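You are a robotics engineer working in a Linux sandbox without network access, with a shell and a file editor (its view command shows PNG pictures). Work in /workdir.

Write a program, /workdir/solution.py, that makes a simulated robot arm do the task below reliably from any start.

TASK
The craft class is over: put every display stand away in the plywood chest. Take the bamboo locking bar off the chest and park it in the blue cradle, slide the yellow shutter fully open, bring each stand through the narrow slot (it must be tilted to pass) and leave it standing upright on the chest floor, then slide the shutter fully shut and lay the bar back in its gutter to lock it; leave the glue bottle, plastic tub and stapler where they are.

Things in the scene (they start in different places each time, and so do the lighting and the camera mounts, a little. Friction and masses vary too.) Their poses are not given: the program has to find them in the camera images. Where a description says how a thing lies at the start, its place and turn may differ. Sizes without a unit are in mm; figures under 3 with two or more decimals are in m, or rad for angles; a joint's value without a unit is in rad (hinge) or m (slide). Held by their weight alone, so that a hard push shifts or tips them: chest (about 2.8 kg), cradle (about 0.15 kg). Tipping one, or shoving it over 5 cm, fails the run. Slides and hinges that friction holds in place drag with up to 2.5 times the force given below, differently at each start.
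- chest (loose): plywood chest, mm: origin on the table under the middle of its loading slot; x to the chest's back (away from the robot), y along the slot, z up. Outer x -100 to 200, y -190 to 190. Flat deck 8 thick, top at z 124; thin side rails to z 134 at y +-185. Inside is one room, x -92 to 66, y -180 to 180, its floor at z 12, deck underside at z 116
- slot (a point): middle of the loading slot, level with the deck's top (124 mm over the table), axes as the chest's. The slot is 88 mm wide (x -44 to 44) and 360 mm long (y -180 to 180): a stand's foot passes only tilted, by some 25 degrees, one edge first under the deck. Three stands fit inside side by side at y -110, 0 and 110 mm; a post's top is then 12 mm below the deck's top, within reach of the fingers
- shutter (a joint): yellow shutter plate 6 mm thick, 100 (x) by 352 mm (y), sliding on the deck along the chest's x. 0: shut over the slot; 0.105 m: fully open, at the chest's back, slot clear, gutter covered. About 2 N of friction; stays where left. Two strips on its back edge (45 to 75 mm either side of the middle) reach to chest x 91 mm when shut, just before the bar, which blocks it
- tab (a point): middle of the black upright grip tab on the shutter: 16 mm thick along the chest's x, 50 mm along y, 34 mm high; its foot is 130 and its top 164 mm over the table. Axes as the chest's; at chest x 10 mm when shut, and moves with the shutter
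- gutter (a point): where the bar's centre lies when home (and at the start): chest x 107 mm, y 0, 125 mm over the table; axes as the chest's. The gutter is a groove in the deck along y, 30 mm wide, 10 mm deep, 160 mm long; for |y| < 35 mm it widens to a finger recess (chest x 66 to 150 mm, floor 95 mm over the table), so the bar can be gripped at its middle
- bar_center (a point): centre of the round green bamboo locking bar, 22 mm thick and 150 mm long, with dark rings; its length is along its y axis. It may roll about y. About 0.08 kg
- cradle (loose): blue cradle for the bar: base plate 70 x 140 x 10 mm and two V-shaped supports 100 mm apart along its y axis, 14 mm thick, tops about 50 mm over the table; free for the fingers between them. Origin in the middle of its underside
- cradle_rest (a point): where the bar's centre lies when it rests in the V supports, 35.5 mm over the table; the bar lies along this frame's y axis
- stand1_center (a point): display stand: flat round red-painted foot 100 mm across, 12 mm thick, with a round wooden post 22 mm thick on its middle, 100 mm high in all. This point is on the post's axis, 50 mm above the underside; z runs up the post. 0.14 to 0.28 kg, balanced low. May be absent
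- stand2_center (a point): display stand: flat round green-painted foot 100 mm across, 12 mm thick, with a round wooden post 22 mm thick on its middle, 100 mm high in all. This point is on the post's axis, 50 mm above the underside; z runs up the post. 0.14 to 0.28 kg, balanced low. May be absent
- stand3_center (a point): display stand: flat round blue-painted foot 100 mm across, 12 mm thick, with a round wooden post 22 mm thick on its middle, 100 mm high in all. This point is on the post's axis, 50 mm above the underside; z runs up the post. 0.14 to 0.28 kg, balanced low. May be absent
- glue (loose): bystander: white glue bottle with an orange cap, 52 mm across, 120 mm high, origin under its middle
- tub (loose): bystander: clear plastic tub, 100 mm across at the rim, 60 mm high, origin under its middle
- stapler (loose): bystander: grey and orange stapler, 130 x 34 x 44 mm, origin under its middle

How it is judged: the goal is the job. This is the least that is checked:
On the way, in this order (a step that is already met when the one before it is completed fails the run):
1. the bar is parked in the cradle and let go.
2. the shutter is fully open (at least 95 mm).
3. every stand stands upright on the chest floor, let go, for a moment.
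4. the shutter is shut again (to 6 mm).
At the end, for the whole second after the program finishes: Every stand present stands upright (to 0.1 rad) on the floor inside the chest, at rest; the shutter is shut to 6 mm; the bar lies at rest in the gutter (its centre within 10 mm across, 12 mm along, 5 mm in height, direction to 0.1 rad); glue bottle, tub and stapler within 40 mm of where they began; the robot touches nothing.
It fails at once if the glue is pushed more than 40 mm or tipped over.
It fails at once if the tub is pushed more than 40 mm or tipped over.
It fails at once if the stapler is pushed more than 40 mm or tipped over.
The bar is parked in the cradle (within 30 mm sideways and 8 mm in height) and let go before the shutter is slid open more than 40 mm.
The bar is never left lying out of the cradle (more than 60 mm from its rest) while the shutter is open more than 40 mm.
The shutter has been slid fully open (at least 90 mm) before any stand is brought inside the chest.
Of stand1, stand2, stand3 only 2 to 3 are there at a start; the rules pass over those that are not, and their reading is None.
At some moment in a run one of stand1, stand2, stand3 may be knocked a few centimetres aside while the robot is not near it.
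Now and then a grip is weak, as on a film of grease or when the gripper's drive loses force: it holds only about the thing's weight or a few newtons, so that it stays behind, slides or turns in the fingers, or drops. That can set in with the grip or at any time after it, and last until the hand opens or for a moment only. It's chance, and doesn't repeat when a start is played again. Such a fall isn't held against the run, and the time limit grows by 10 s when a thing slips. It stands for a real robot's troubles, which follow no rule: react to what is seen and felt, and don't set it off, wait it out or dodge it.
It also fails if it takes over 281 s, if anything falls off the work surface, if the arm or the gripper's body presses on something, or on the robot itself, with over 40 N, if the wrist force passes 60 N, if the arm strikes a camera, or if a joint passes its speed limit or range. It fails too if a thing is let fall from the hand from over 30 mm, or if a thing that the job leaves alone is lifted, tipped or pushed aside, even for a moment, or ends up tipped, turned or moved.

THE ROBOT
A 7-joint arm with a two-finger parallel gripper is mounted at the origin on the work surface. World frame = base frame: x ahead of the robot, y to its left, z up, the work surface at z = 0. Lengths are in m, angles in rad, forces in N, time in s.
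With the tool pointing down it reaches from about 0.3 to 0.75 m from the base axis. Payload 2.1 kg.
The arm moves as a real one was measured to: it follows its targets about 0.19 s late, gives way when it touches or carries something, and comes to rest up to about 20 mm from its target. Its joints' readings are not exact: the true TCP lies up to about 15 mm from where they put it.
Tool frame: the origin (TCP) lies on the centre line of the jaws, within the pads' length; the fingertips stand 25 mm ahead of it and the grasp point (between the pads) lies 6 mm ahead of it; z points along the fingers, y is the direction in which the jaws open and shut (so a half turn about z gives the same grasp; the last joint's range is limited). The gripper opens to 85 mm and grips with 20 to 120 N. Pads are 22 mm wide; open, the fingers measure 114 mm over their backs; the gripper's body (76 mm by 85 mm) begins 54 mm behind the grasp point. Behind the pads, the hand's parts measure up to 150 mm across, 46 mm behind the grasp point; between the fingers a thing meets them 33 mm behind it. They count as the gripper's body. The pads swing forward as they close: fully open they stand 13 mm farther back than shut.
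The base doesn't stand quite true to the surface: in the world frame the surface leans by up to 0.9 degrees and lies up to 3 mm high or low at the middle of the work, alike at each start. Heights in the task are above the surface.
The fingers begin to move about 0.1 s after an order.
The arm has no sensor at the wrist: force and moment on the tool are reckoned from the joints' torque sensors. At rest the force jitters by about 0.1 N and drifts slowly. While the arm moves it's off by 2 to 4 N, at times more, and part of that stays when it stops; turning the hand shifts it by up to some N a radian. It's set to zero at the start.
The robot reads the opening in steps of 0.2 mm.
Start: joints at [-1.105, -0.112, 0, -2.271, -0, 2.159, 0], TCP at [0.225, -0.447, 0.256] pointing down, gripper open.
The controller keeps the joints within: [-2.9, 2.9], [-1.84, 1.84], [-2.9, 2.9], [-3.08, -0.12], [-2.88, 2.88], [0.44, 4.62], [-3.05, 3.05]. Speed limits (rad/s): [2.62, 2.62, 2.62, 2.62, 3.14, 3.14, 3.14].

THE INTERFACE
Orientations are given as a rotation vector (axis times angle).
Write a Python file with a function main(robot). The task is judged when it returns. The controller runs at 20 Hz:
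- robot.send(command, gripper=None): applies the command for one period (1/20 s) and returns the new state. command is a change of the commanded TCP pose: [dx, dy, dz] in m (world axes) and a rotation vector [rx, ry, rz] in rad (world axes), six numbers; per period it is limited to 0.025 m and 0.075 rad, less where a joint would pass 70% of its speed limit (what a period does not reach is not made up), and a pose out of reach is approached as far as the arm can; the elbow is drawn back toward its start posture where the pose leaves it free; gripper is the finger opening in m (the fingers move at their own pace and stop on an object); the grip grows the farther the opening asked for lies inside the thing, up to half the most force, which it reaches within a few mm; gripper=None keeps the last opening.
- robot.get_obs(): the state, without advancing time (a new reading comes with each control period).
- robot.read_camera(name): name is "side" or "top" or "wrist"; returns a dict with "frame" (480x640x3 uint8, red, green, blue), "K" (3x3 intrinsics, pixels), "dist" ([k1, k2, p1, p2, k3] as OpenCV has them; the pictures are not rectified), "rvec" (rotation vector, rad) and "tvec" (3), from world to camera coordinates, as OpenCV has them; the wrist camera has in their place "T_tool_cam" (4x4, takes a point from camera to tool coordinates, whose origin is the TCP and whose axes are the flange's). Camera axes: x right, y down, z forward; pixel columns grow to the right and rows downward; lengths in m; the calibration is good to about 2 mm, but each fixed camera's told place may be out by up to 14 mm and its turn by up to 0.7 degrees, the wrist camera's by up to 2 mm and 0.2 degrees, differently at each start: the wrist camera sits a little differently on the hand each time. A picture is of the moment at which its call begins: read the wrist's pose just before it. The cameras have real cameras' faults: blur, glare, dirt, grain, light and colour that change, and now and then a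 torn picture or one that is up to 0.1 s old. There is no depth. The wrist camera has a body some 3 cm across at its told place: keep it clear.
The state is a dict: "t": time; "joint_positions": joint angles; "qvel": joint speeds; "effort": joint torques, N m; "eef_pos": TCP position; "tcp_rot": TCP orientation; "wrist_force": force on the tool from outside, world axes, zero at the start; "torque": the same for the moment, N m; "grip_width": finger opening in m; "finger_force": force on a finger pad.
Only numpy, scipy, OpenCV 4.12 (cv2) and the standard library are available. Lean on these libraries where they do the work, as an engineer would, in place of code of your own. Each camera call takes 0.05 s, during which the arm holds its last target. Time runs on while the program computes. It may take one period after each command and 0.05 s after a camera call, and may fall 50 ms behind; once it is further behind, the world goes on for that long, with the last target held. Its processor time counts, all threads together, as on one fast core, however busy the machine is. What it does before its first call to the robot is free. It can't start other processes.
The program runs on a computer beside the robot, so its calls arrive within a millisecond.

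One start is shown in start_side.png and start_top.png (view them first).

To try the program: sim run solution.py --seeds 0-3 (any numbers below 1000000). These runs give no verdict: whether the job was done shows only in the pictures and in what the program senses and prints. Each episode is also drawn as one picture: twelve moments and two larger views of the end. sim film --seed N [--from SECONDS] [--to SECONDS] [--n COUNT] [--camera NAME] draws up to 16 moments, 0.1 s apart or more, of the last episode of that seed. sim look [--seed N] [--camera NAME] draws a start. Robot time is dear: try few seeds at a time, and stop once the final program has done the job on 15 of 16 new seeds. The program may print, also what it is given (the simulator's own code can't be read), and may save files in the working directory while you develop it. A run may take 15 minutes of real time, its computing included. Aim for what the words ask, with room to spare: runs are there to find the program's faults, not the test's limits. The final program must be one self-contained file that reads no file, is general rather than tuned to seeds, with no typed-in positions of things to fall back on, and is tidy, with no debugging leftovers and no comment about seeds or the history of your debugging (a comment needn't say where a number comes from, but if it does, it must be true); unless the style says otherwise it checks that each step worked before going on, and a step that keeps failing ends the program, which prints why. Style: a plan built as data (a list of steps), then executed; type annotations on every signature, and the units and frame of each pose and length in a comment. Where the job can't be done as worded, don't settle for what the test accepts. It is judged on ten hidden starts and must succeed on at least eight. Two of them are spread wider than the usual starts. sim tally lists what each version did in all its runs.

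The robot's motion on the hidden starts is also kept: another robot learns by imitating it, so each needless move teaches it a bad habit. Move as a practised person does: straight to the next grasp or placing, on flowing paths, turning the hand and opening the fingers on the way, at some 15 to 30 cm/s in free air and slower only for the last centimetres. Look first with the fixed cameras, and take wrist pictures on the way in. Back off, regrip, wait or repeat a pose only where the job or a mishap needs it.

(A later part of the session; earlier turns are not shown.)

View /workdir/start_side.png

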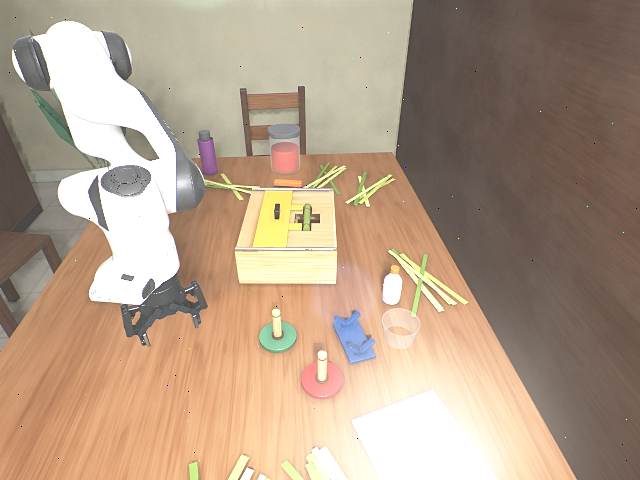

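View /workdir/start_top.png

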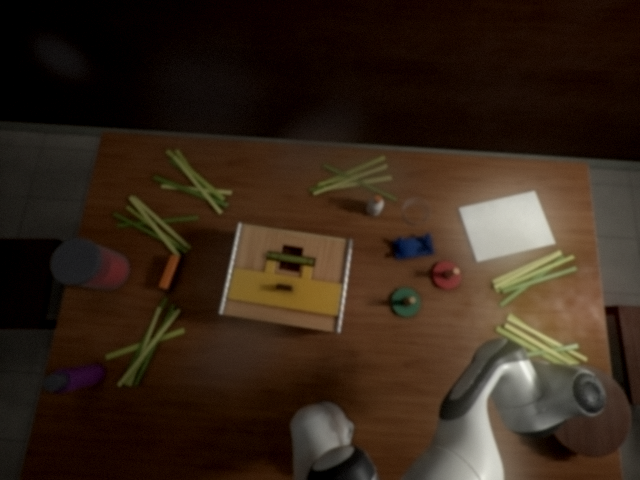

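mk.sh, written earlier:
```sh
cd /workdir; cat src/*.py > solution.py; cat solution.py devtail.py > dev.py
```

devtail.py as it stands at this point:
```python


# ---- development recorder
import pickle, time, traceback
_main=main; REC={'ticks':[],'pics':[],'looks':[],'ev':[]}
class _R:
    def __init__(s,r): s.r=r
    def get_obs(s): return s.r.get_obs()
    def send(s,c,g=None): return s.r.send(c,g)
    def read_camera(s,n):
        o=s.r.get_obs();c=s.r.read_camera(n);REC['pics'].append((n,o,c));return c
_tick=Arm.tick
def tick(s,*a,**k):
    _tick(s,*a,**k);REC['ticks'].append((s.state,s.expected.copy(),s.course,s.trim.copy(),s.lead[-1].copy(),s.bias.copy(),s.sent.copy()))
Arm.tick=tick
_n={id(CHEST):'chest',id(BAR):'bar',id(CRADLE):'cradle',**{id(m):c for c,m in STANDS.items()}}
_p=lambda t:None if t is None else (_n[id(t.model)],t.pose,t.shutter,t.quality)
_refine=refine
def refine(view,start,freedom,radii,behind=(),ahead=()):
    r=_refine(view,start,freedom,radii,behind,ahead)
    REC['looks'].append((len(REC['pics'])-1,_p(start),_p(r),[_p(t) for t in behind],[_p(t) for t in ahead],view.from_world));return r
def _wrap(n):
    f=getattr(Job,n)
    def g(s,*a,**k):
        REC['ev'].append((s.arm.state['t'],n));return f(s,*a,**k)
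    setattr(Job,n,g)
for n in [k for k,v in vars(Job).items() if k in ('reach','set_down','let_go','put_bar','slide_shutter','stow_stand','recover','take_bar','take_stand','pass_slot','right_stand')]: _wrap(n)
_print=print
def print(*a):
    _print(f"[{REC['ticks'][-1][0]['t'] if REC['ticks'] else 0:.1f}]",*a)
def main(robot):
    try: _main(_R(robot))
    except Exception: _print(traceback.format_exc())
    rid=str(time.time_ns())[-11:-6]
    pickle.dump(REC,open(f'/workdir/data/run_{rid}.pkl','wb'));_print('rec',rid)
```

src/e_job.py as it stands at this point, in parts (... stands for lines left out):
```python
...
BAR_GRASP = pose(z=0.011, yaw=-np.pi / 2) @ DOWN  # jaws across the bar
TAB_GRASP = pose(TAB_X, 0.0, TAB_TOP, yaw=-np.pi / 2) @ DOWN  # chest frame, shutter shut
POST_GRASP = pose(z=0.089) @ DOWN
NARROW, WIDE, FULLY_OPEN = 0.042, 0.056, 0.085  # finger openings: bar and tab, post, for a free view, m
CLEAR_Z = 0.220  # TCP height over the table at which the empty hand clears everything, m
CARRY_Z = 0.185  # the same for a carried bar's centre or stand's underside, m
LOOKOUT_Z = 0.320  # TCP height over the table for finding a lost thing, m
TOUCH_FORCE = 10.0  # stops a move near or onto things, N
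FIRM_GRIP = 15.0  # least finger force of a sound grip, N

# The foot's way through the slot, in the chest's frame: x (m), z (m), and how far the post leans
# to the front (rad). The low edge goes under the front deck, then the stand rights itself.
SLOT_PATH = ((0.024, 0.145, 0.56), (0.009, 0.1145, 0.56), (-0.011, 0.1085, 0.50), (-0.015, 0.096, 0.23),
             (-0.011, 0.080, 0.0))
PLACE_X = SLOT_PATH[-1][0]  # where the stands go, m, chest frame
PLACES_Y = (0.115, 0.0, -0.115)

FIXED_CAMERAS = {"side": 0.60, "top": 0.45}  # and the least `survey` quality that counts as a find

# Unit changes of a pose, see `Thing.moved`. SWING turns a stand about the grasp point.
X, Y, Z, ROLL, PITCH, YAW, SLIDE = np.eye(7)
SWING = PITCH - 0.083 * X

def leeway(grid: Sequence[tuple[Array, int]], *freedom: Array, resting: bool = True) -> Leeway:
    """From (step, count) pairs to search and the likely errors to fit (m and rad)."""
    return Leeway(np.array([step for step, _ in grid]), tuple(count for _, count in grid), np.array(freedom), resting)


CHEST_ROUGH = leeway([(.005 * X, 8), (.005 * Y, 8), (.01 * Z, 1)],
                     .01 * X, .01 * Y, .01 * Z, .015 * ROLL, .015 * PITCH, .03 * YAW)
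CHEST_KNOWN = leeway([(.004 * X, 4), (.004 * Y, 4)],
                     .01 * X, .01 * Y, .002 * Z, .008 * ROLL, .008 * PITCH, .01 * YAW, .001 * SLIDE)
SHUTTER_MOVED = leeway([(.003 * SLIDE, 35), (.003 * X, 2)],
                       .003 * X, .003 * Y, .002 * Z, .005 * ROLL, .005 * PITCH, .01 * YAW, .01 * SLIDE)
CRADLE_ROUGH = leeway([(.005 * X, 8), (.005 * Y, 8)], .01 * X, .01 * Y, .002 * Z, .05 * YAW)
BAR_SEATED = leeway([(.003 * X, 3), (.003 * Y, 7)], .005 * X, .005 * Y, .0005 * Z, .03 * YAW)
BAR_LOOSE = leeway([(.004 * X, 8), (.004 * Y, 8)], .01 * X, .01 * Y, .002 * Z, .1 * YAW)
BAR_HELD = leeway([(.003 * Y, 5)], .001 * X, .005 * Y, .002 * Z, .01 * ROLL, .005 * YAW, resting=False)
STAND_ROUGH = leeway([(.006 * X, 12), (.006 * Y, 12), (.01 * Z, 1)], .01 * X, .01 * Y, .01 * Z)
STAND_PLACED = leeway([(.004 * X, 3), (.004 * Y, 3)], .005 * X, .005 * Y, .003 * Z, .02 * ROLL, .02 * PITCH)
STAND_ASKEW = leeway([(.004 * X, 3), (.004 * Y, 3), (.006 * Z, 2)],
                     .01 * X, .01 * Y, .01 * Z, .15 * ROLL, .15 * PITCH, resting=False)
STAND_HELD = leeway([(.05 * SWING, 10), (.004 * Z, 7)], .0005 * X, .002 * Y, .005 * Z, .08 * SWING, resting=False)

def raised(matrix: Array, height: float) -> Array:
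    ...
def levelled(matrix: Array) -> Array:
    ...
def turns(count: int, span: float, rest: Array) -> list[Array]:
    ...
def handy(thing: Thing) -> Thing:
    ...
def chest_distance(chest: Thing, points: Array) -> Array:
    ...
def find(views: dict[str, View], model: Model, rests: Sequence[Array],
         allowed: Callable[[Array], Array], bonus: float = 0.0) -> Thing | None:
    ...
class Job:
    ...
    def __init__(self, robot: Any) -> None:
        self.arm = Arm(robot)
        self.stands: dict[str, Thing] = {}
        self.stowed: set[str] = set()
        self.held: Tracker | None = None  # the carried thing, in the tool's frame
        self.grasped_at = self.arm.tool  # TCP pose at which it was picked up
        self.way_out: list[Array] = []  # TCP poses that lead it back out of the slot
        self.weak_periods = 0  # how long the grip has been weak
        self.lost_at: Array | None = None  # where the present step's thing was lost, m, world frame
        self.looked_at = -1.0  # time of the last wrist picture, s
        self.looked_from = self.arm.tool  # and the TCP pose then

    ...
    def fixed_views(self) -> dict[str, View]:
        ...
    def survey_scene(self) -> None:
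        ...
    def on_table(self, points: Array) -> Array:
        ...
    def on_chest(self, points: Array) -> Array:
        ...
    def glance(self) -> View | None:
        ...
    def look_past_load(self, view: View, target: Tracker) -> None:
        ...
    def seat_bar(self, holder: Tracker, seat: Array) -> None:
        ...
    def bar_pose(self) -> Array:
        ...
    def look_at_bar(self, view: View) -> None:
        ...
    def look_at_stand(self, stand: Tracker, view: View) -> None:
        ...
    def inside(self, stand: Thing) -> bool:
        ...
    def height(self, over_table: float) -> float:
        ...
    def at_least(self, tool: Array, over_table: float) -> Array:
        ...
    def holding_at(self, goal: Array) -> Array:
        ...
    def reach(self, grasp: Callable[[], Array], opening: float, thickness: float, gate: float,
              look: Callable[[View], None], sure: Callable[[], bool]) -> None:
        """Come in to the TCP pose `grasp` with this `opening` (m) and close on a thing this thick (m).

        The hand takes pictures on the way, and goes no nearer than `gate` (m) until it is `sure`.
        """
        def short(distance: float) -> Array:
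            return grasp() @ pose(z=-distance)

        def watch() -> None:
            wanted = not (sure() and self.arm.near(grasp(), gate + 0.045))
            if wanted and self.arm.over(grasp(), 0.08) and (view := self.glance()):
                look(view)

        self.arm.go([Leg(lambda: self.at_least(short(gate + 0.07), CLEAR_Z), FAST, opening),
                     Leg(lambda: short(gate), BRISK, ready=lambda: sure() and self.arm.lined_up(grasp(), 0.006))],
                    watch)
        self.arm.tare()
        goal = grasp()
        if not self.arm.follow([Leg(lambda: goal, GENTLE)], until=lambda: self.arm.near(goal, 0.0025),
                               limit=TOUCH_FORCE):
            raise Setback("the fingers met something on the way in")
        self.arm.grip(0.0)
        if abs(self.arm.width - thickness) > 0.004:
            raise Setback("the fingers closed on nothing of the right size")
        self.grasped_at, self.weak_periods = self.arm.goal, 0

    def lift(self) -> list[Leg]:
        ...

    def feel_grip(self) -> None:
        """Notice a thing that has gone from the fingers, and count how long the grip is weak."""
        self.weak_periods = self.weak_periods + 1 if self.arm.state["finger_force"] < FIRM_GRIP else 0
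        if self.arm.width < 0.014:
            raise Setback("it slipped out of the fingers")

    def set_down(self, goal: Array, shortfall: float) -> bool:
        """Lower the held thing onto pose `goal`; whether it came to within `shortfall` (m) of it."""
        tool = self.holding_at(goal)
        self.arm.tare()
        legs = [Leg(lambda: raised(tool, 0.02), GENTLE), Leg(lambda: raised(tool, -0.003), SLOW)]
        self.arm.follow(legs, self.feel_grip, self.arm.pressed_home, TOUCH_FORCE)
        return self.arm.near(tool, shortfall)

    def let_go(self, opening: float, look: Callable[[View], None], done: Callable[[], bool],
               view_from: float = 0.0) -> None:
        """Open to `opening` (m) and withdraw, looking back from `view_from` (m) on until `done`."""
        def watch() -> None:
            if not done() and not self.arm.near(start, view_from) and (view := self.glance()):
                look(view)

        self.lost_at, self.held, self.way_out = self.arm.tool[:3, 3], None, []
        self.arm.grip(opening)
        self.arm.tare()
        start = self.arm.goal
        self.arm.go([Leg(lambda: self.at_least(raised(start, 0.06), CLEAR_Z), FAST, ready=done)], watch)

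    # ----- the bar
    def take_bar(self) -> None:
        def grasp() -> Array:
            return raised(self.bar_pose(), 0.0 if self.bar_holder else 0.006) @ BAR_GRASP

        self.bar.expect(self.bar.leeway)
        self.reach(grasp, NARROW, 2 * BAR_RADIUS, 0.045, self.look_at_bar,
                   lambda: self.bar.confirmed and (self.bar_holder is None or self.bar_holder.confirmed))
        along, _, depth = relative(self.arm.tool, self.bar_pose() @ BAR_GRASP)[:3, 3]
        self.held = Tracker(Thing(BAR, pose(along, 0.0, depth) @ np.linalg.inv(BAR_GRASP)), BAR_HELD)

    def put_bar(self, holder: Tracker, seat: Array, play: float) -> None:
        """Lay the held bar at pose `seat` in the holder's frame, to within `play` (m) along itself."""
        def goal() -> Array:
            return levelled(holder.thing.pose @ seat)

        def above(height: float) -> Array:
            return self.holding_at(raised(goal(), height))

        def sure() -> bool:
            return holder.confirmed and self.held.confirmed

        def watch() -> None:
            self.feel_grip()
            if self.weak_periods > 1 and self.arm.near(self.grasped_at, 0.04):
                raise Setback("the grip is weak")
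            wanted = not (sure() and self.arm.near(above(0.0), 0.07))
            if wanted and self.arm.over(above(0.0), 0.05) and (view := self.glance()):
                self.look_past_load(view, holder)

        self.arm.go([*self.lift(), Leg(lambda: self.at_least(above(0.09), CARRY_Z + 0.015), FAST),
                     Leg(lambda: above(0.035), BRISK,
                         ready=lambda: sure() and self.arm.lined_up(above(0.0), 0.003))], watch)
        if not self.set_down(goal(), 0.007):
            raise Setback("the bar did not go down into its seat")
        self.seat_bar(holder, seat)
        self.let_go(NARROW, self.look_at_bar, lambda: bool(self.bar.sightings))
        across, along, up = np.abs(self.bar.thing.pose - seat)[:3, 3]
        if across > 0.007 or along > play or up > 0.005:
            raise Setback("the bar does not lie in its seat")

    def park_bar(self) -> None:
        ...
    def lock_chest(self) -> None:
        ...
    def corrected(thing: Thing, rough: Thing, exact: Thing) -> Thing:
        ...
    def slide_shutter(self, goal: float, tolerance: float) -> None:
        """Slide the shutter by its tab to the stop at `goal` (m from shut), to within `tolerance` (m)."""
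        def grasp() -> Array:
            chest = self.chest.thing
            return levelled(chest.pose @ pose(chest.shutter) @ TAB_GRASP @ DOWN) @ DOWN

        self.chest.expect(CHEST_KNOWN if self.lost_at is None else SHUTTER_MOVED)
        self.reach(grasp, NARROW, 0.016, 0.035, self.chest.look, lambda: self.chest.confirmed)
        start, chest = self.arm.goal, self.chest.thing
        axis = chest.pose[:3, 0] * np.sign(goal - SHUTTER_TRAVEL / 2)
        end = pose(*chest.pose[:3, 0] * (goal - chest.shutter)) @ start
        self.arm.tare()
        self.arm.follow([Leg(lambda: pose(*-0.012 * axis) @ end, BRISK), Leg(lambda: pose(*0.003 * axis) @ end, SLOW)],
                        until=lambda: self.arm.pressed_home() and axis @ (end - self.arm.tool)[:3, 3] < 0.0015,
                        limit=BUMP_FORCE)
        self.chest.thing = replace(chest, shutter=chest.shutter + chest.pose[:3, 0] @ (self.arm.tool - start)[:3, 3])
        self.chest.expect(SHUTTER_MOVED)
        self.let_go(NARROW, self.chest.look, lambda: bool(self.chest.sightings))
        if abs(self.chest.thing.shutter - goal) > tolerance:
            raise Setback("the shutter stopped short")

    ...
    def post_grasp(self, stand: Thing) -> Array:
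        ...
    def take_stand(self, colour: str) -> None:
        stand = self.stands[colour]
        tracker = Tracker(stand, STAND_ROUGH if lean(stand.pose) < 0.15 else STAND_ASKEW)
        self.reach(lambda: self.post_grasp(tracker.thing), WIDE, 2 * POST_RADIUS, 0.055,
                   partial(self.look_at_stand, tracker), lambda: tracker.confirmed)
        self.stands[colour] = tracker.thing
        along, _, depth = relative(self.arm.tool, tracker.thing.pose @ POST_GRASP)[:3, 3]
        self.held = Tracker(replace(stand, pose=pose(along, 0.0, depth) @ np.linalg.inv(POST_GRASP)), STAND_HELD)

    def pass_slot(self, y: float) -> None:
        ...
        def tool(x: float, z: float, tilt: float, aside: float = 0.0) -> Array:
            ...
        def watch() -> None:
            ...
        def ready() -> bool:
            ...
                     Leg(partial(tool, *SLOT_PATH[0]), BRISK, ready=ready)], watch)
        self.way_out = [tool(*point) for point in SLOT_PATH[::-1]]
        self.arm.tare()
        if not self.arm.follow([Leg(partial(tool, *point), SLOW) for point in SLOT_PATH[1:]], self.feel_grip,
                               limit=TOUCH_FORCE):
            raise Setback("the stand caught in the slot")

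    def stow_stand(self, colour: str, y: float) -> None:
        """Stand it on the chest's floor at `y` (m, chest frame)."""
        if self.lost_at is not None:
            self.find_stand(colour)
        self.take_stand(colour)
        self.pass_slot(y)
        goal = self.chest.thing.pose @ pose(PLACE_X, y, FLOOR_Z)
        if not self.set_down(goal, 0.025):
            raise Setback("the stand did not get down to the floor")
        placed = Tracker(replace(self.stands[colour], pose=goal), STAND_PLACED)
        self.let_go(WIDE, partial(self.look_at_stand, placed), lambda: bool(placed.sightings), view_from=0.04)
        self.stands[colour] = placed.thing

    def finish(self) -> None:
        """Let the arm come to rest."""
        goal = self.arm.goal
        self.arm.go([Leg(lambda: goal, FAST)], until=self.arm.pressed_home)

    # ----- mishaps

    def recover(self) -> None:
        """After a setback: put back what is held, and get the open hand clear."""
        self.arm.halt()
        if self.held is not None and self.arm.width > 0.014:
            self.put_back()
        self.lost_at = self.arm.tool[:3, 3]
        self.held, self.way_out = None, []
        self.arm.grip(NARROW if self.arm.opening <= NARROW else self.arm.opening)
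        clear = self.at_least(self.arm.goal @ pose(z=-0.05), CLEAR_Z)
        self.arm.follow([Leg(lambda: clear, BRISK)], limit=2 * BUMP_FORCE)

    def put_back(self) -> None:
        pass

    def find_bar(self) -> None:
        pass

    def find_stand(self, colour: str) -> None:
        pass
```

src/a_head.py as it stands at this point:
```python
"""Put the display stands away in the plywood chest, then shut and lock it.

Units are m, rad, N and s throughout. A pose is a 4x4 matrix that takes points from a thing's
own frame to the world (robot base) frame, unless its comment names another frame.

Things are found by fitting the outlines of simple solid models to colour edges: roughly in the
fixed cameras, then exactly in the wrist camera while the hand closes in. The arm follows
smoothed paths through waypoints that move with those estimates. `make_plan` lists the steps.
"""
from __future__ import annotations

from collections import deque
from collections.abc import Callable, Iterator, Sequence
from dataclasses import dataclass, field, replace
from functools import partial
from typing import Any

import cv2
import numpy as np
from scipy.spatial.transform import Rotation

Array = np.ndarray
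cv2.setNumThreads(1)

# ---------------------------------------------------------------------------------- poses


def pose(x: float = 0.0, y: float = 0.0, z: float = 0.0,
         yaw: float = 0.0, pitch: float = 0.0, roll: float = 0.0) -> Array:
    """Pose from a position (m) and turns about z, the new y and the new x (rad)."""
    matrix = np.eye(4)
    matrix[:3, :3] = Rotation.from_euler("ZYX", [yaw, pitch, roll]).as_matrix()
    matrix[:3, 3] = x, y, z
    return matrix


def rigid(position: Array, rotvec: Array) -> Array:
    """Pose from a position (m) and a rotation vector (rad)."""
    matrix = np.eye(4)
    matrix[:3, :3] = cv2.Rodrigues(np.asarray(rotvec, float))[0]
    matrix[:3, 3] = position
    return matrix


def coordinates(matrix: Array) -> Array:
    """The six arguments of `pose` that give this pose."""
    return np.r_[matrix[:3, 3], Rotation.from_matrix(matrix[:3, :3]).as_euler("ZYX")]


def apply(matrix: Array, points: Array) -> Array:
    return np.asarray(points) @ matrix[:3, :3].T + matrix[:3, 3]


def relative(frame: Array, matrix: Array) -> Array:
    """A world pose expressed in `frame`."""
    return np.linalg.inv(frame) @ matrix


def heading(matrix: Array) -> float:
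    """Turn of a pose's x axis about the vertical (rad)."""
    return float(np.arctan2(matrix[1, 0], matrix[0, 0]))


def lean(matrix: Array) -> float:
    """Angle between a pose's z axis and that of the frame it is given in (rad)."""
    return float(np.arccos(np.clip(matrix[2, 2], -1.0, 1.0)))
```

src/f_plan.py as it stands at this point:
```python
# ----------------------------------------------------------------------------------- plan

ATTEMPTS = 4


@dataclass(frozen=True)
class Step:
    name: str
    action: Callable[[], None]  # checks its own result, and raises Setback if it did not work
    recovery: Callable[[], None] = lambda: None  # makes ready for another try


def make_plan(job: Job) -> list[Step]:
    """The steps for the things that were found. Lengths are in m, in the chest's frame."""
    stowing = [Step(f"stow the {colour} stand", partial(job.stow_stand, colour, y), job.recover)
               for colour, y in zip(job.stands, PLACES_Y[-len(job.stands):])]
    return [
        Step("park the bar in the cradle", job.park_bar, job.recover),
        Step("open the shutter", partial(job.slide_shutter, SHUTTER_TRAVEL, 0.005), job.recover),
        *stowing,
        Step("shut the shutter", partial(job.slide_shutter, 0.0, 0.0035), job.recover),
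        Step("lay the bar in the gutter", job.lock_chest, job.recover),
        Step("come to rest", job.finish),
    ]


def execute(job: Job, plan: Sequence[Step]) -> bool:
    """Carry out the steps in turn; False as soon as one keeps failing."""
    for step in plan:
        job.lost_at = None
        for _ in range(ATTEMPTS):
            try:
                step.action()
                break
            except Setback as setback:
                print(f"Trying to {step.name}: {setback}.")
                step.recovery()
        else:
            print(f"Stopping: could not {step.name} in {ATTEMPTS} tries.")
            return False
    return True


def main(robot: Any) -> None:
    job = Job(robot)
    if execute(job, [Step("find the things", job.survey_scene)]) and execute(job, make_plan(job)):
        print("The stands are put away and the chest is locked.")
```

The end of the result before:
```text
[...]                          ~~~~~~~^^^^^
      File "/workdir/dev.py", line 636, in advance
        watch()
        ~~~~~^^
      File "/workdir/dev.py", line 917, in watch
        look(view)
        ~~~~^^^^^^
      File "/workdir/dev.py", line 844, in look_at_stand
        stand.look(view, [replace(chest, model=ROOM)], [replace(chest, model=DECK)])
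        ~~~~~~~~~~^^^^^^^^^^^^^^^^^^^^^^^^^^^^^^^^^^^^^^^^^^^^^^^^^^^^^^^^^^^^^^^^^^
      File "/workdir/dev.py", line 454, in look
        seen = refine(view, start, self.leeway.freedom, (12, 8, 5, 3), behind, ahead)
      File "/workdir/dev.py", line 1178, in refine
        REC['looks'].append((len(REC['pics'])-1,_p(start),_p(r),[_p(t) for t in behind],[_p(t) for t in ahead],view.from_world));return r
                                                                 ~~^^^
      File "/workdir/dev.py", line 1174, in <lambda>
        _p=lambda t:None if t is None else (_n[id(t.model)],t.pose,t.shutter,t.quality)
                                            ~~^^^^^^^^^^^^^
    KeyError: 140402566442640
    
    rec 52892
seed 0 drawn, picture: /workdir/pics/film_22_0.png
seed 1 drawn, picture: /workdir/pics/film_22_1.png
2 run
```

```bash
cd /workdir; wc -l src/*; sed -i "s/_n={id(CHEST)/_n={id(ROOM):'room',id(DECK):'deck',id(CHEST)/" devtail.py; sed -i "s/M={'chest'/M={'room':S.ROOM,'deck':S.DECK,'chest'/" rep.py refit.py zz.py; python3 rep.py 46172 looks 2 11;python3 rep.py 46172 ticks 8.3 9.7 2; python3 rep.py 52892 looks 2 40; python3 rep.py 52892 plot
```

View /workdir/pics/p.png

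```text
   68 src/a_head.py
  104 src/b_models.py
  295 src/c_vision.py
  205 src/d_arm.py
  438 src/e_job.py
   47 src/f_plan.py
 1157 total
6 3.62 wrist [497.  143.5 252.3] chest [431.  225.6   4.2  -6.   -1.8  -0.5] 0.0 q 0.83
6 3.62 wrist [497.  143.5 252.3] bar [106.8   2.9 125.1  -0.    0.    0. ] 0.0 q 1.0
7 3.83 wrist [515.6 188.  247. ] chest [431.3 228.1   4.4  -6.1  -1.7  -0. ] 0.0 q 0.8
7 3.83 wrist [515.6 188.  247. ] bar [106.7   2.3 125.    0.1   0.    0. ] 0.0 q 0.97
8 4.03 wrist [524.2 211.3 234.9] chest [431.4 228.8   4.3  -6.1  -1.8   0. ] 0.0 q 0.82
8 4.03 wrist [524.2 211.3 234.9] bar [106.7   2.7 125.1   0.1   0.    0. ] 0.0 q 0.96
9 7.72 wrist [ 628.1 -181.6  202.3] cradle [ 639.2 -227.8    4.9   10.     0.     0. ] 0.0 q 0.85
9 7.72 wrist [ 628.1 -181.6  202.3] bar [  -2.8    0.4    9.4  -90.1    0.  -179.9] 0.0 q 0.94
10 7.92 wrist [ 635.1 -214.9  191.6] cradle [ 637.9 -225.2    5.7    9.7    0.     0. ] 0.0 q 0.8
10 7.92 wrist [ 635.1 -214.9  191.6] bar [  -2.6    0.3    8.7  -90.1    0.  -179.9] 0.0 q 0.94
11 8.12 wrist [ 636.6 -221.1  172.2] cradle [ 637.5 -225.1    6.     9.7    0.     0. ] 0.0 q 0.78
11 8.12 wrist [ 636.6 -221.1  172.2] bar [  -2.5    0.4    8.2  -90.     0.  -179.9] 0.0 q 0.94
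12 8.32 wrist [ 639.9 -222.4  150.1] cradle [ 637.1 -224.5    7.1    9.5    0.     0. ] 0.0 q 0.83
12 8.32 wrist [ 639.9 -222.4  150.1] bar [  -2.5    0.4    8.8  -90.1    0.  -179.9] 0.0 q 0.97
8.43 [ 641.7 -223.2  138.7  -81.3    0.1   -0.4] err [ 3.4 -0.4 -2.8  0.1  0.2 -0.4] trim [3.2 1.  6.2] F [-2.1  0.7  0. ] 20.1 59
8.53 [ 642.3 -223.7  127.3  -81.1    0.1   -0.4] err [ 3.9  0.1 -2.5  0.1  0.1 -0.4] trim [2.3 1.1 6.9] F [-0.1  0.1 -2. ] 20.1 59
8.62 [ 642.2 -224.8  115.7  -80.9   -0.    -0.3] err [ 3.6  0.2 -1.8  0.1  0.1 -0.3] trim [1.3 1.  7.5] F [-0.7 -0.  -2. ] 20.1 59
8.72 [ 641.1 -226.5  103.4  -80.7   -0.1   -0.2] err [ 2.3 -0.1 -0.9  0.1 -0.  -0.2] trim [0.5 1.  7.9] F [ 0.7  0.8 -0.9] 20.1 59
8.82 [ 639.4 -228.1   91.6  -80.5   -0.1   -0.2] err [ 0.7 -0.9 -0.2  0.  -0.  -0.2] trim [0.  1.1 8. ] F [-0.   1.7 -2.3] 20.1 59
8.93 [ 638.1 -229.    81.5  -80.5   -0.2   -0.2] err [-0.4 -1.5  0.5 -0.  -0.  -0.2] trim [-0.1  1.3  8. ] F [ 0.7  0.5 -0.8] 20.1 59
9.03 [ 637.7 -229.    73.5  -80.5   -0.1   -0.2] err [-0.7 -1.4  1.3 -0.  -0.  -0.2] trim [0.1 1.7 7.9] F [-1.8 -1.1 -2.5] 20.1 59
9.12 [ 637.9 -228.3   67.1  -80.4   -0.1   -0.1] err [-0.5 -0.8  2.1  0.  -0.  -0.1] trim [0.2 2.  7.5] F [-0.2  0.9 -0.9] 20.1 59
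9.22 [ 638.2 -227.5   61.5  -80.4   -0.1   -0.1] err [-0.1 -0.1  2.7  0.1 -0.  -0.1] trim [0.3 2.2 6.9] F [-1.9  0.   1.1] 20.1 59
9.32 [ 638.8 -227.4   58.8  -80.4   -0.2    0.1] err [ 0.5 -0.1  5.1  0.1 -0.1  0.1] trim [0.3 2.2 6.2] F [-1.1  2.1  5.3] 20.1 59
9.43 [ 639.3 -227.6   59.   -80.4   -0.2    0.1] err [ 1.  -0.3  9.   0.1 -0.1  0.1] trim [0.2 2.3 4.7] F [-0.9  1.8  3.4] 20.1 59
9.53 [ 639.3 -227.6   59.   -80.4   -0.2    0.2] err [ 1.  -0.3 11.1  0.1 -0.1  0.2] trim [-0.1  2.3  2.3] F [-0.6  1.6  3.9] 20.1 59
9.62 [ 639.4 -227.6   58.9  -80.4   -0.2    0.2] err [ 1.  -0.3 11.8  0.1 -0.1  0.2] trim [-0.1  2.3  2.3] F [-0.7  1.5  5.1] 20.1 59
6 4.03 wrist [576.8 187.6 250.4] chest [522.  235.6   6.3   6.6  -1.8  -0.6] 0.0 q 0.92
6 4.03 wrist [576.8 187.6 250.4] bar [106.9  -0.4 125.1   0.1   0.    0. ] 0.0 q 0.99
7 4.23 wrist [598.1 225.4 245.5] chest [522.  236.5   6.    6.6  -1.8  -0.4] 0.0 q 0.84
7 4.23 wrist [598.1 225.4 245.5] bar [106.8  -0.1 125.2   0.1   0.    0. ] 0.0 q 0.99
8 7.98 wrist [ 602.3 -138.9  207. ] cradle [ 608.8 -199.8    6.5    8.     0.     0. ] 0.0 q 0.73
8 7.98 wrist [ 602.3 -138.9  207. ] bar [  -0.9    2.5    6.4  -89.9   -0.  -179.8] 0.0 q 0.9
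9 8.18 wrist [ 602.4 -174.5  198.8] cradle [ 608.  -198.9    5.8    8.1    0.     0. ] 0.0 q 0.93
9 8.18 wrist [ 602.4 -174.5  198.8] bar [  -0.9    2.4    6.2  -90.    -0.  -179.8] 0.0 q 0.91
10 8.38 wrist [ 605.6 -183.7  174.6] cradle [ 607.3 -197.1    5.4    7.9    0.     0. ] 0.0 q 0.87
10 8.38 wrist [ 605.6 -183.7  174.6] bar [  -1.     2.5    6.9  -90.     0.  -179.9] 0.0 q 0.87
11 8.58 wrist [ 608.  -185.1  148.1] cradle [ 606.8 -196.8    5.7    7.7    0.     0. ] 0.0 q 0.9
11 8.58 wrist [ 608.  -185.1  148.1] bar [  -1.1    2.4    6.8  -90.     0.  -179.9] 0.0 q 0.89
12 8.78 wrist [ 609.4 -189.1  127.8] cradle [ 606.5 -196.3    5.4    7.7    0.     0. ] 0.0 q 0.9
12 8.78 wrist [ 609.4 -189.1  127.8] bar [  -1.2    2.5    7.1  -90.1    0.  -180. ] 0.0 q 0.89
13 10.23 wrist [ 610.1 -197.3   49.5] cradle [ 607.8 -194.6    6.7    7.9    0.     0. ] 0.0 q 0.79
13 10.23 wrist [ 610.1 -197.3   49.5] bar [-1.  -1.6 36.1  0.   0.   0. ] 0.0 q 0.81
14 12.78 wrist [534.7 169.  262.5] chest [522.  235.9   7.3   6.7  -1.9  -0.6] 0.0 q 0.8
15 12.98 wrist [524.7 211.5 271.3] chest [522.4 236.7   7.7   6.7  -2.   -0.5] 0.0 q 0.81
16 16.38 wrist [635.5 249.9 174. ] chest [520.6 236.6   5.7   6.7  -2.   -0.5] 105.2 q 0.93
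17 19.28 wrist [ 597.3 -269.7  224.2] green [ 612.3 -363.2    8.3    0.2    0.     0. ] 0.0 q 0.99
18 19.48 wrist [ 594.6 -312.2  222.1] green [ 611.2 -361.9    8.4    0.2    0.     0. ] 0.0 q 0.95
19 19.68 wrist [ 593.6 -335.5  213.6] green [ 610.5 -361.3    8.3    0.2    0.     0. ] 0.0 q 0.91
20 19.88 wrist [ 595.6 -343.3  198.1] green [ 610.  -360.9    8.4    0.2    0.     0. ] 0.0 q 0.85
21 24.53 wrist [531.4 115.2 280.6] chest [525.9 233.4   6.7   6.7  -2.1  -0.8] 104.8 q 0.75
21 24.53 wrist [531.4 115.2 280.6] green [  -4.5    3.8   86.5    0.    -0.8 -180. ] 0.0 q 0.78
22 24.73 wrist [524.7 159.7 277. ] chest [526.1 234.8   7.2   6.7  -2.1  -0.6] 104.6 q 0.77
22 24.73 wrist [524.7 159.7 277. ] green [  -4.     3.8   87.1    0.    -0.3 -180. ] 0.0 q 0.76
23 24.93 wrist [521.  181.1 268.7] chest [525.7 235.8   7.6   6.8  -2.   -0.6] 104.5 q 0.84
23 24.93 wrist [521.  181.1 268.7] green [  -3.9    3.9   87.2    0.    -0.2 -180. ] 0.0 q 0.76
24 25.13 wrist [516.6 190.  260. ] green [  -3.9    3.9   87.5    0.     0.  -180. ] 0.0 q 0.74
25 25.33 wrist [510.2 200.1 253. ] green [  -4.3    3.8   86.6    0.    -0.5 -180. ] 0.0 q 0.72
26 25.53 wrist [504.  212.3 245.7] green [  -5.9    3.7   85.9    0.    -1.4 -180. ] 0.0 q 0.85
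```

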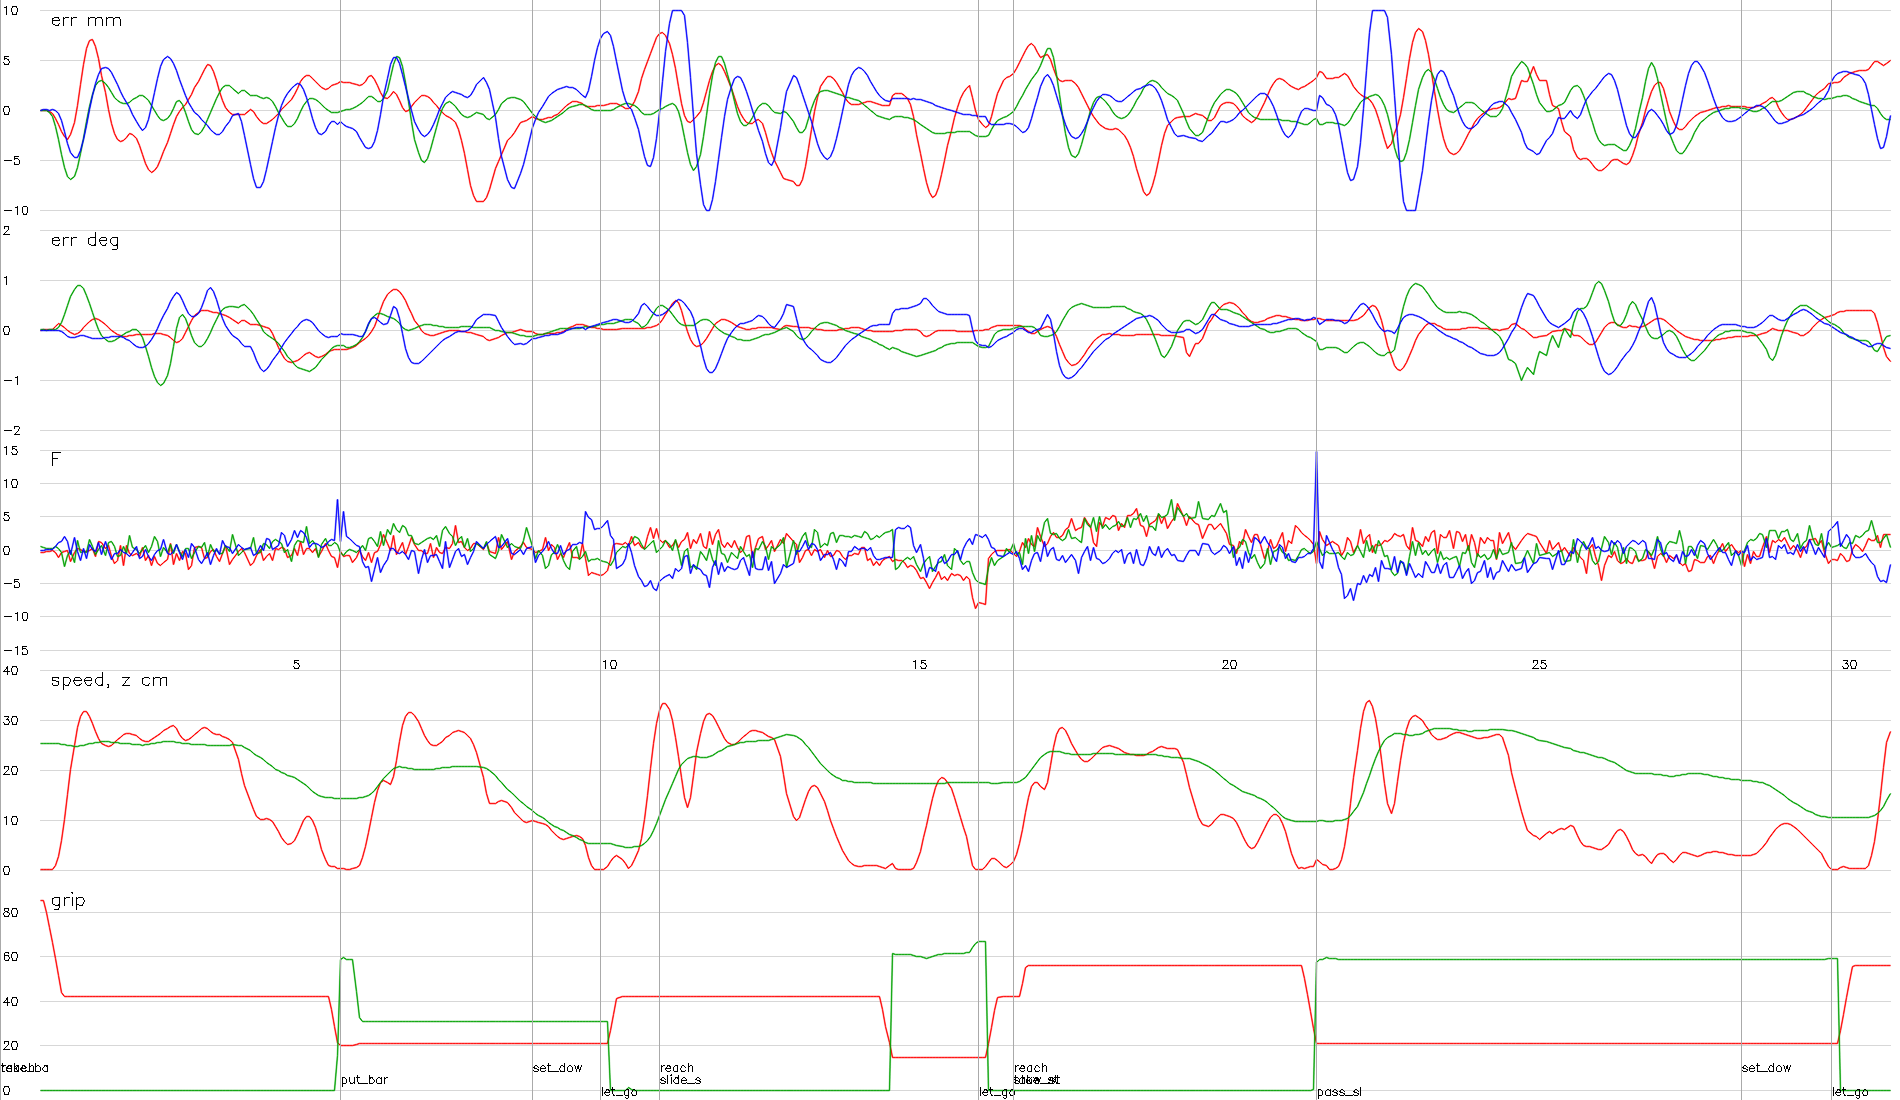

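```bash
cd /workdir; python3 - <<'E'
s=open('src/e_job.py').read()
def rep(a,b):
    global s
    assert s.count(a)==1,(s.count(a),a);s=s.replace(a,b)
rep("FIRM_GRIP = 15.0","FIRM_GRIP = 40.0")
rep('''PLACE_X = SLOT_PATH[-1][0]  # where the stands go, m, chest frame
PLACES_Y = (0.115, 0.0, -0.115)
''','')
rep(".01 * X, .01 * Y, .002 * Z, .05 * YAW)",".01 * X, .01 * Y, .004 * Z, .05 * YAW)")
rep("BAR_LOOSE = leeway([(.004 * X, 8), (.004 * Y, 8)], .01 * X, .01 * Y, .002 * Z, .1 * YAW)","BAR_LOOSE = leeway([(.004 * X, 6), (.004 * Y, 6)], .01 * X, .01 * Y, .005 * Z, .02 * ROLL, .1 * YAW)")
rep("BAR_HELD = leeway([(.003 * Y, 5)], .001 * X, .005 * Y, .002 * Z, .01 * ROLL, .005 * YAW, resting=False)","BAR_HELD = leeway([(.003 * Y, 7)], .002 * X, .005 * Y, .0003 * Z, .003 * ROLL, .005 * YAW)")
rep('''        self.stowed: set[str] = set()
''','''        self.stowed: list[float] = []  # y of the stands in the chest, m, chest frame
''')
rep('''        self.grasped_at = self.arm.tool  # TCP pose at which it was picked up
''','''        self.refuge = self.arm.tool  # TCP pose at which it can safely be put back
''')
rep('''        self.arm.go([Leg(lambda: self.at_least(short(gate + 0.07), CLEAR_Z), FAST, opening),
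                     Leg(lambda: short(gate), BRISK, ready=lambda: sure() and self.arm.lined_up(grasp(), 0.006))],
                    watch)
''','''        legs = [Leg(lambda: short(gate), BRISK, opening, lambda: sure() and self.arm.lined_up(grasp(), 0.006))]
        if not self.arm.over(grasp(), 0.02):
            legs.insert(0, Leg(lambda: self.at_least(short(gate + 0.06), CLEAR_Z), FAST, opening))
        self.arm.go(legs, watch)
''')
rep("        self.grasped_at, self.weak_periods = self.arm.goal, 0\n","        self.weak_periods = 0\n")
rep("self.arm.near(self.grasped_at, 0.04)","self.arm.near(self.refuge, 0.04)")
rep('''    def set_down(self, goal: Array, shortfall: float) -> bool:
        """Lower the held thing onto pose `goal`; whether it came to within `shortfall` (m) of it."""
        tool = self.holding_at(goal)
''','''    def set_down(self, tool: Array, shortfall: float) -> bool:
        """Lower the held thing until it rests; whether the TCP got within `shortfall` (m) of `tool`."""
''')
rep("self.set_down(goal(), 0.007)","self.set_down(above(0.0), 0.013)")
rep("self.set_down(goal, 0.025)","self.set_down(self.holding_at(goal), 0.025)")
rep("        self.lost_at, self.held, self.way_out = self.arm.tool[:3, 3], None, []\n","        self.held, self.way_out = None, []\n")
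rep("0.0 if self.bar_holder else 0.006","0.0 if self.bar_holder else 0.004")
rep('''        along, _, depth = relative(self.arm.tool, self.bar_pose() @ BAR_GRASP)[:3, 3]
        self.held = Tracker(Thing(BAR, pose(along, 0.0, depth) @ np.linalg.inv(BAR_GRASP)), BAR_HELD)
''','''        along, _, depth = relative(self.arm.tool, self.bar_pose() @ BAR_GRASP)[:3, 3]
        slope = pose(roll=coordinates(self.bar.thing.pose)[5])
        self.held = Tracker(Thing(BAR, pose(along, 0.0, depth) @ np.linalg.inv(BAR_GRASP) @ slope), BAR_HELD)
        self.refuge = self.arm.goal
''')
rep('''        self.arm.follow([Leg(lambda: pose(*-0.012 * axis) @ end, BRISK), Leg(lambda: pose(*0.003 * axis) @ end, SLOW)],
                        until=lambda: self.arm.pressed_home() and axis @ (end - self.arm.tool)[:3, 3] < 0.0015,
                        limit=BUMP_FORCE)
''','''        self.arm.follow([Leg(lambda: pose(*-0.015 * axis) @ end, BRISK), Leg(lambda: pose(*0.004 * axis) @ end, SLOW)],
                        until=self.arm.pressed_home)
''')
rep('''        self.stands[colour] = tracker.thing
        along''','''        self.stands[colour] = tracker.thing
        if self.on_table(tracker.thing.pose[:3, 3]):
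            self.refuge = self.arm.goal
        along''')
i=s.index("    def stow_stand");j=s.index("    def finish")
s=s[:i]+'''    def free_place(self) -> float:
        """The next stand's y (m, chest frame): at the left of the widest gap, sharing it out evenly."""
        bounds = sorted([-ROOM_Y - FOOT_RADIUS, *self.stowed, ROOM_Y + FOOT_RADIUS])
        right, left = max(zip(bounds, bounds[1:]), key=lambda gap: gap[1] - gap[0])
        count = min(len(self.stands) - len(self.stowed), int((left - right) / (2 * FOOT_RADIUS + 0.002)) - 1)
        if count < 1:
            raise Setback("there is no room left in the chest")
        return left - (left - right) / (count + 1)

    def stow_stand(self, colour: str) -> None:
        """Stand it on the chest's floor."""
        if self.lost_at is not None:
            self.find_stand(colour)
        if not self.inside(self.stands[colour]):
            y = self.free_place()
            self.take_stand(colour)
            self.pass_slot(y)
            goal = self.chest.thing.pose @ pose(SLOT_PATH[-1][0], y, FLOOR_Z)
            if not self.set_down(self.holding_at(goal), 0.025):
                raise Setback("the stand did not get down to the floor")
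            placed = Tracker(replace(self.stands[colour], pose=goal), STAND_PLACED)
            self.let_go(WIDE, partial(self.look_at_stand, placed), lambda: bool(placed.sightings), view_from=0.04)
            self.stands[colour] = placed.thing
        stand = self.stands[colour].within(self.chest.thing.pose)
        if lean(stand.pose) > 0.1:
            raise Setback("the stand is not upright in the chest")
        self.stowed.append(stand.pose[1, 3])

'''+s[j:]
i=s.index("    def recover")
s=s[:i]+'''    def recover(self) -> None:
        """After a setback: put back what is held, or else get the hand clear of whatever happened."""
        self.arm.halt()
        grasped = self.held is not None
        if grasped and self.arm.width > EMPTY_WIDTH:
            with suppress(Setback):
                self.put_back()
        self.held, self.way_out = None, []
        self.arm.grip(max(self.arm.opening, NARROW))
        self.arm.tare()
        if grasped and self.arm.over(self.refuge, 0.015):
            self.lost_at = None
            return
        self.lost_at = self.arm.tool[:3, 3]
        clear = self.at_least(self.arm.goal @ pose(z=-0.04), CLEAR_Z)
        self.arm.follow([Leg(lambda: clear, BRISK)])

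    def put_back(self) -> None:
        """Take the held thing back the way it came and rest it, ready for a new grip."""
        legs = []
        if self.way_out:
            nearest = np.argmin([np.linalg.norm((tool - self.arm.tool)[:3] * (0.1, 0.1, 0.1, 1.0))
                                 for tool in self.way_out])
            legs += [Leg(partial(np.copy, tool), SLOW) for tool in self.way_out[nearest:]]
        if not self.arm.over(self.refuge, 0.015):
            safe_z = CARRY_Z + 0.015 + np.linalg.norm(self.held.thing.pose[:3, 3])
            here = self.way_out[-1] if self.way_out else self.arm.goal
            legs += [Leg(lambda: self.at_least(here, safe_z), BRISK),
                     Leg(lambda: self.at_least(self.refuge, safe_z), FAST)]
        if not self.arm.near(self.refuge, 0.05):
            self.arm.go([*legs, Leg(lambda: raised(self.refuge, 0.05), BRISK)], self.feel_grip)
        self.set_down(self.refuge, 0.0)

    def lookout(self, point: Array) -> View:
        """Go to look down on a world point (m) from high up, with the fingers wide open."""
        if self.on_chest(point) and self.chest.thing.shutter > SHUTTER_TRAVEL / 2:
            y = relative(self.chest.thing.pose, pose(*point))[1, 3]
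            tool = levelled(self.chest.thing.pose @ pose(0.05, y, LOOKOUT_Z)) @ DOWN
        else:
            x, y = point[:2] * np.clip(np.linalg.norm(point[:2]), 0.33, 0.70) / np.linalg.norm(point[:2])
            tool = pose(x, y, self.height(LOOKOUT_Z), heading(self.arm.goal)) @ DOWN
        here = self.arm.goal
        self.arm.go([Leg(lambda: self.at_least(here, LOOKOUT_Z - 0.05), FAST), Leg(lambda: tool, FAST, FULLY_OPEN)],
                    until=self.arm.pressed_home)
        return self.arm.picture("wrist")

    def find_lost(self, model: Model, lies: Sequence[tuple[list[Array], Callable[[Array], Array]]],
                  check: Callable[[Thing, View], Thing | None]) -> Thing:
        """Find a thing where it was lost, or else wherever the fixed cameras see it.

        `lies` lists the ways it may lie, as `survey` takes them; `check` fits a guess exactly.
        """
        point = self.lost_at
        for _ in range(2):
            view = self.lookout(point)
            guesses = (survey(view, model, rests, allowed, blur=7) for rests, allowed in lies)
            fits = [fit for guess in guesses if guess and (fit := check(guess, view)) and fit.quality > 0.6]
            if fits:
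                return max(fits, key=lambda thing: thing.quality)
            views = self.fixed_views()
            finds = [thing for rests, allowed in lies if (thing := find(views, model, rests, allowed, bonus=0.1))]
            if not finds:
                break
            point = max(finds, key=lambda thing: thing.quality).pose[:3, 3]
        raise Setback("it is nowhere to be seen")

    def find_bar(self) -> None:
        lies = [(turns(18, np.pi, pose(z=self.height(z))), allowed) for z, allowed in (
            (BAR_RADIUS, self.on_table), (0.03, lambda points: ~self.on_table(points) & ~self.on_chest(points)),
            (DECK_Z + 0.008, self.on_chest))]
        bar = self.find_lost(BAR, lies, lambda guess, view: Tracker(guess, BAR_LOOSE).look(view, [self.chest.thing]))
        self.bar_holder, self.bar = None, Tracker(handy(bar), BAR_LOOSE)

    def find_stand(self, colour: str) -> None:
        def check(guess: Thing, view: View) -> Thing | None:
            tracker = Tracker(guess, STAND_ASKEW)
            self.look_at_stand(tracker, view)
            return tracker.sightings[0] if tracker.sightings else None

        yaw = heading(self.chest.thing.pose)
        lies = [([pose(z=self.height(0.0))], self.on_table),
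                ([pose(z=self.height(DECK_Z))], self.on_chest),
                ([pose(z=self.height(FLOOR_Z))], self.on_chest),
                ([pose(0.0, 0.0, self.height(0.11), yaw, tilt) for tilt in (-0.9, -0.6, -0.3, 0.3, 0.6, 0.9)],
                 self.on_chest),
                (turns(16, 2 * np.pi, pose(z=self.height(0.05), pitch=2.0)), self.on_table)]
        self.stands[colour] = self.find_lost(STANDS[colour], lies, check)


'''
rep("if self.arm.width < 0.014:","if self.arm.width < EMPTY_WIDTH:")
rep("FIRM_GRIP = 40.0","EMPTY_WIDTH = 0.014  # below this opening the fingers have lost the bar or post, m\nFIRM_GRIP = 40.0")
open('src/e_job.py','w').write(s)
s=open('src/a_head.py').read()
rep("Callable, Iterator, Sequence\nfrom dataclasses import dataclass, field, replace","Callable, Sequence\nfrom contextlib import suppress\nfrom dataclasses import dataclass, replace")
open('src/a_head.py','w').write(s)
s=open('src/f_plan.py').read()
rep('''    stowing = [Step(f"stow the {colour} stand", partial(job.stow_stand, colour, y), job.recover)
               for colour, y in zip(job.stands, PLACES_Y[-len(job.stands):])]
''','')
rep("        *stowing,\n",'''        *(Step(f"stow the {colour} stand", partial(job.stow_stand, colour), job.recover) for colour in job.stands),\n''')
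rep("ATTEMPTS = 4","ATTEMPTS = 5")
open('src/f_plan.py','w').write(s)
E
sh mk.sh; sim run dev.py --seeds 5-8
```

```text
seed 5: ran (74.64 s, 0.74 s of it while the program computed)
  peaks (forces smoothed over 0.04 s; joint_speed as a share of its limit): {'wrist_N': 10.0, 'joint_speed': 0.46}
  printed:
    [5.6] Trying to park the bar in the cradle: the grip is weak.
    [73.2] The stands are put away and the chest is locked.
    rec 02006
seed 6: ran (62.15 s, 1.1 s of it while the program computed)
  peaks (forces smoothed over 0.04 s; joint_speed as a share of its limit): {'wrist_N': 10.44, 'joint_speed': 0.47}
  printed:
    [60.9] The stands are put away and the chest is locked.
    rec 76858
seed 7: ran (61.49 s, 0.74 s of it while the program computed)
  peaks (forces smoothed over 0.04 s; joint_speed as a share of its limit): {'wrist_N': 9.81, 'joint_speed': 0.47}
  printed:
    [60.1] The stands are put away and the chest is locked.
    rec 74500
seed 8: ran (69.79 s, 0.74 s of it while the program computed)
  peaks (forces smoothed over 0.04 s; joint_speed as a share of its limit): {'wrist_N': 8.02, 'joint_speed': 0.46}
  printed:
    [6.0] Trying to park the bar in the cradle: the grip is weak.
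    [40.1] Trying to stow the green stand: the grip is weak.
    [68.4] The stands are put away and the chest is locked.
    rec 92385
seed 5 drawn, picture: /workdir/pics/film_26_5.png
seed 6 drawn, picture: /workdir/pics/film_26_6.png
seed 7 drawn, picture: /workdir/pics/film_26_7.png
seed 8 drawn, picture: /workdir/pics/film_26_8.png
4 run
```

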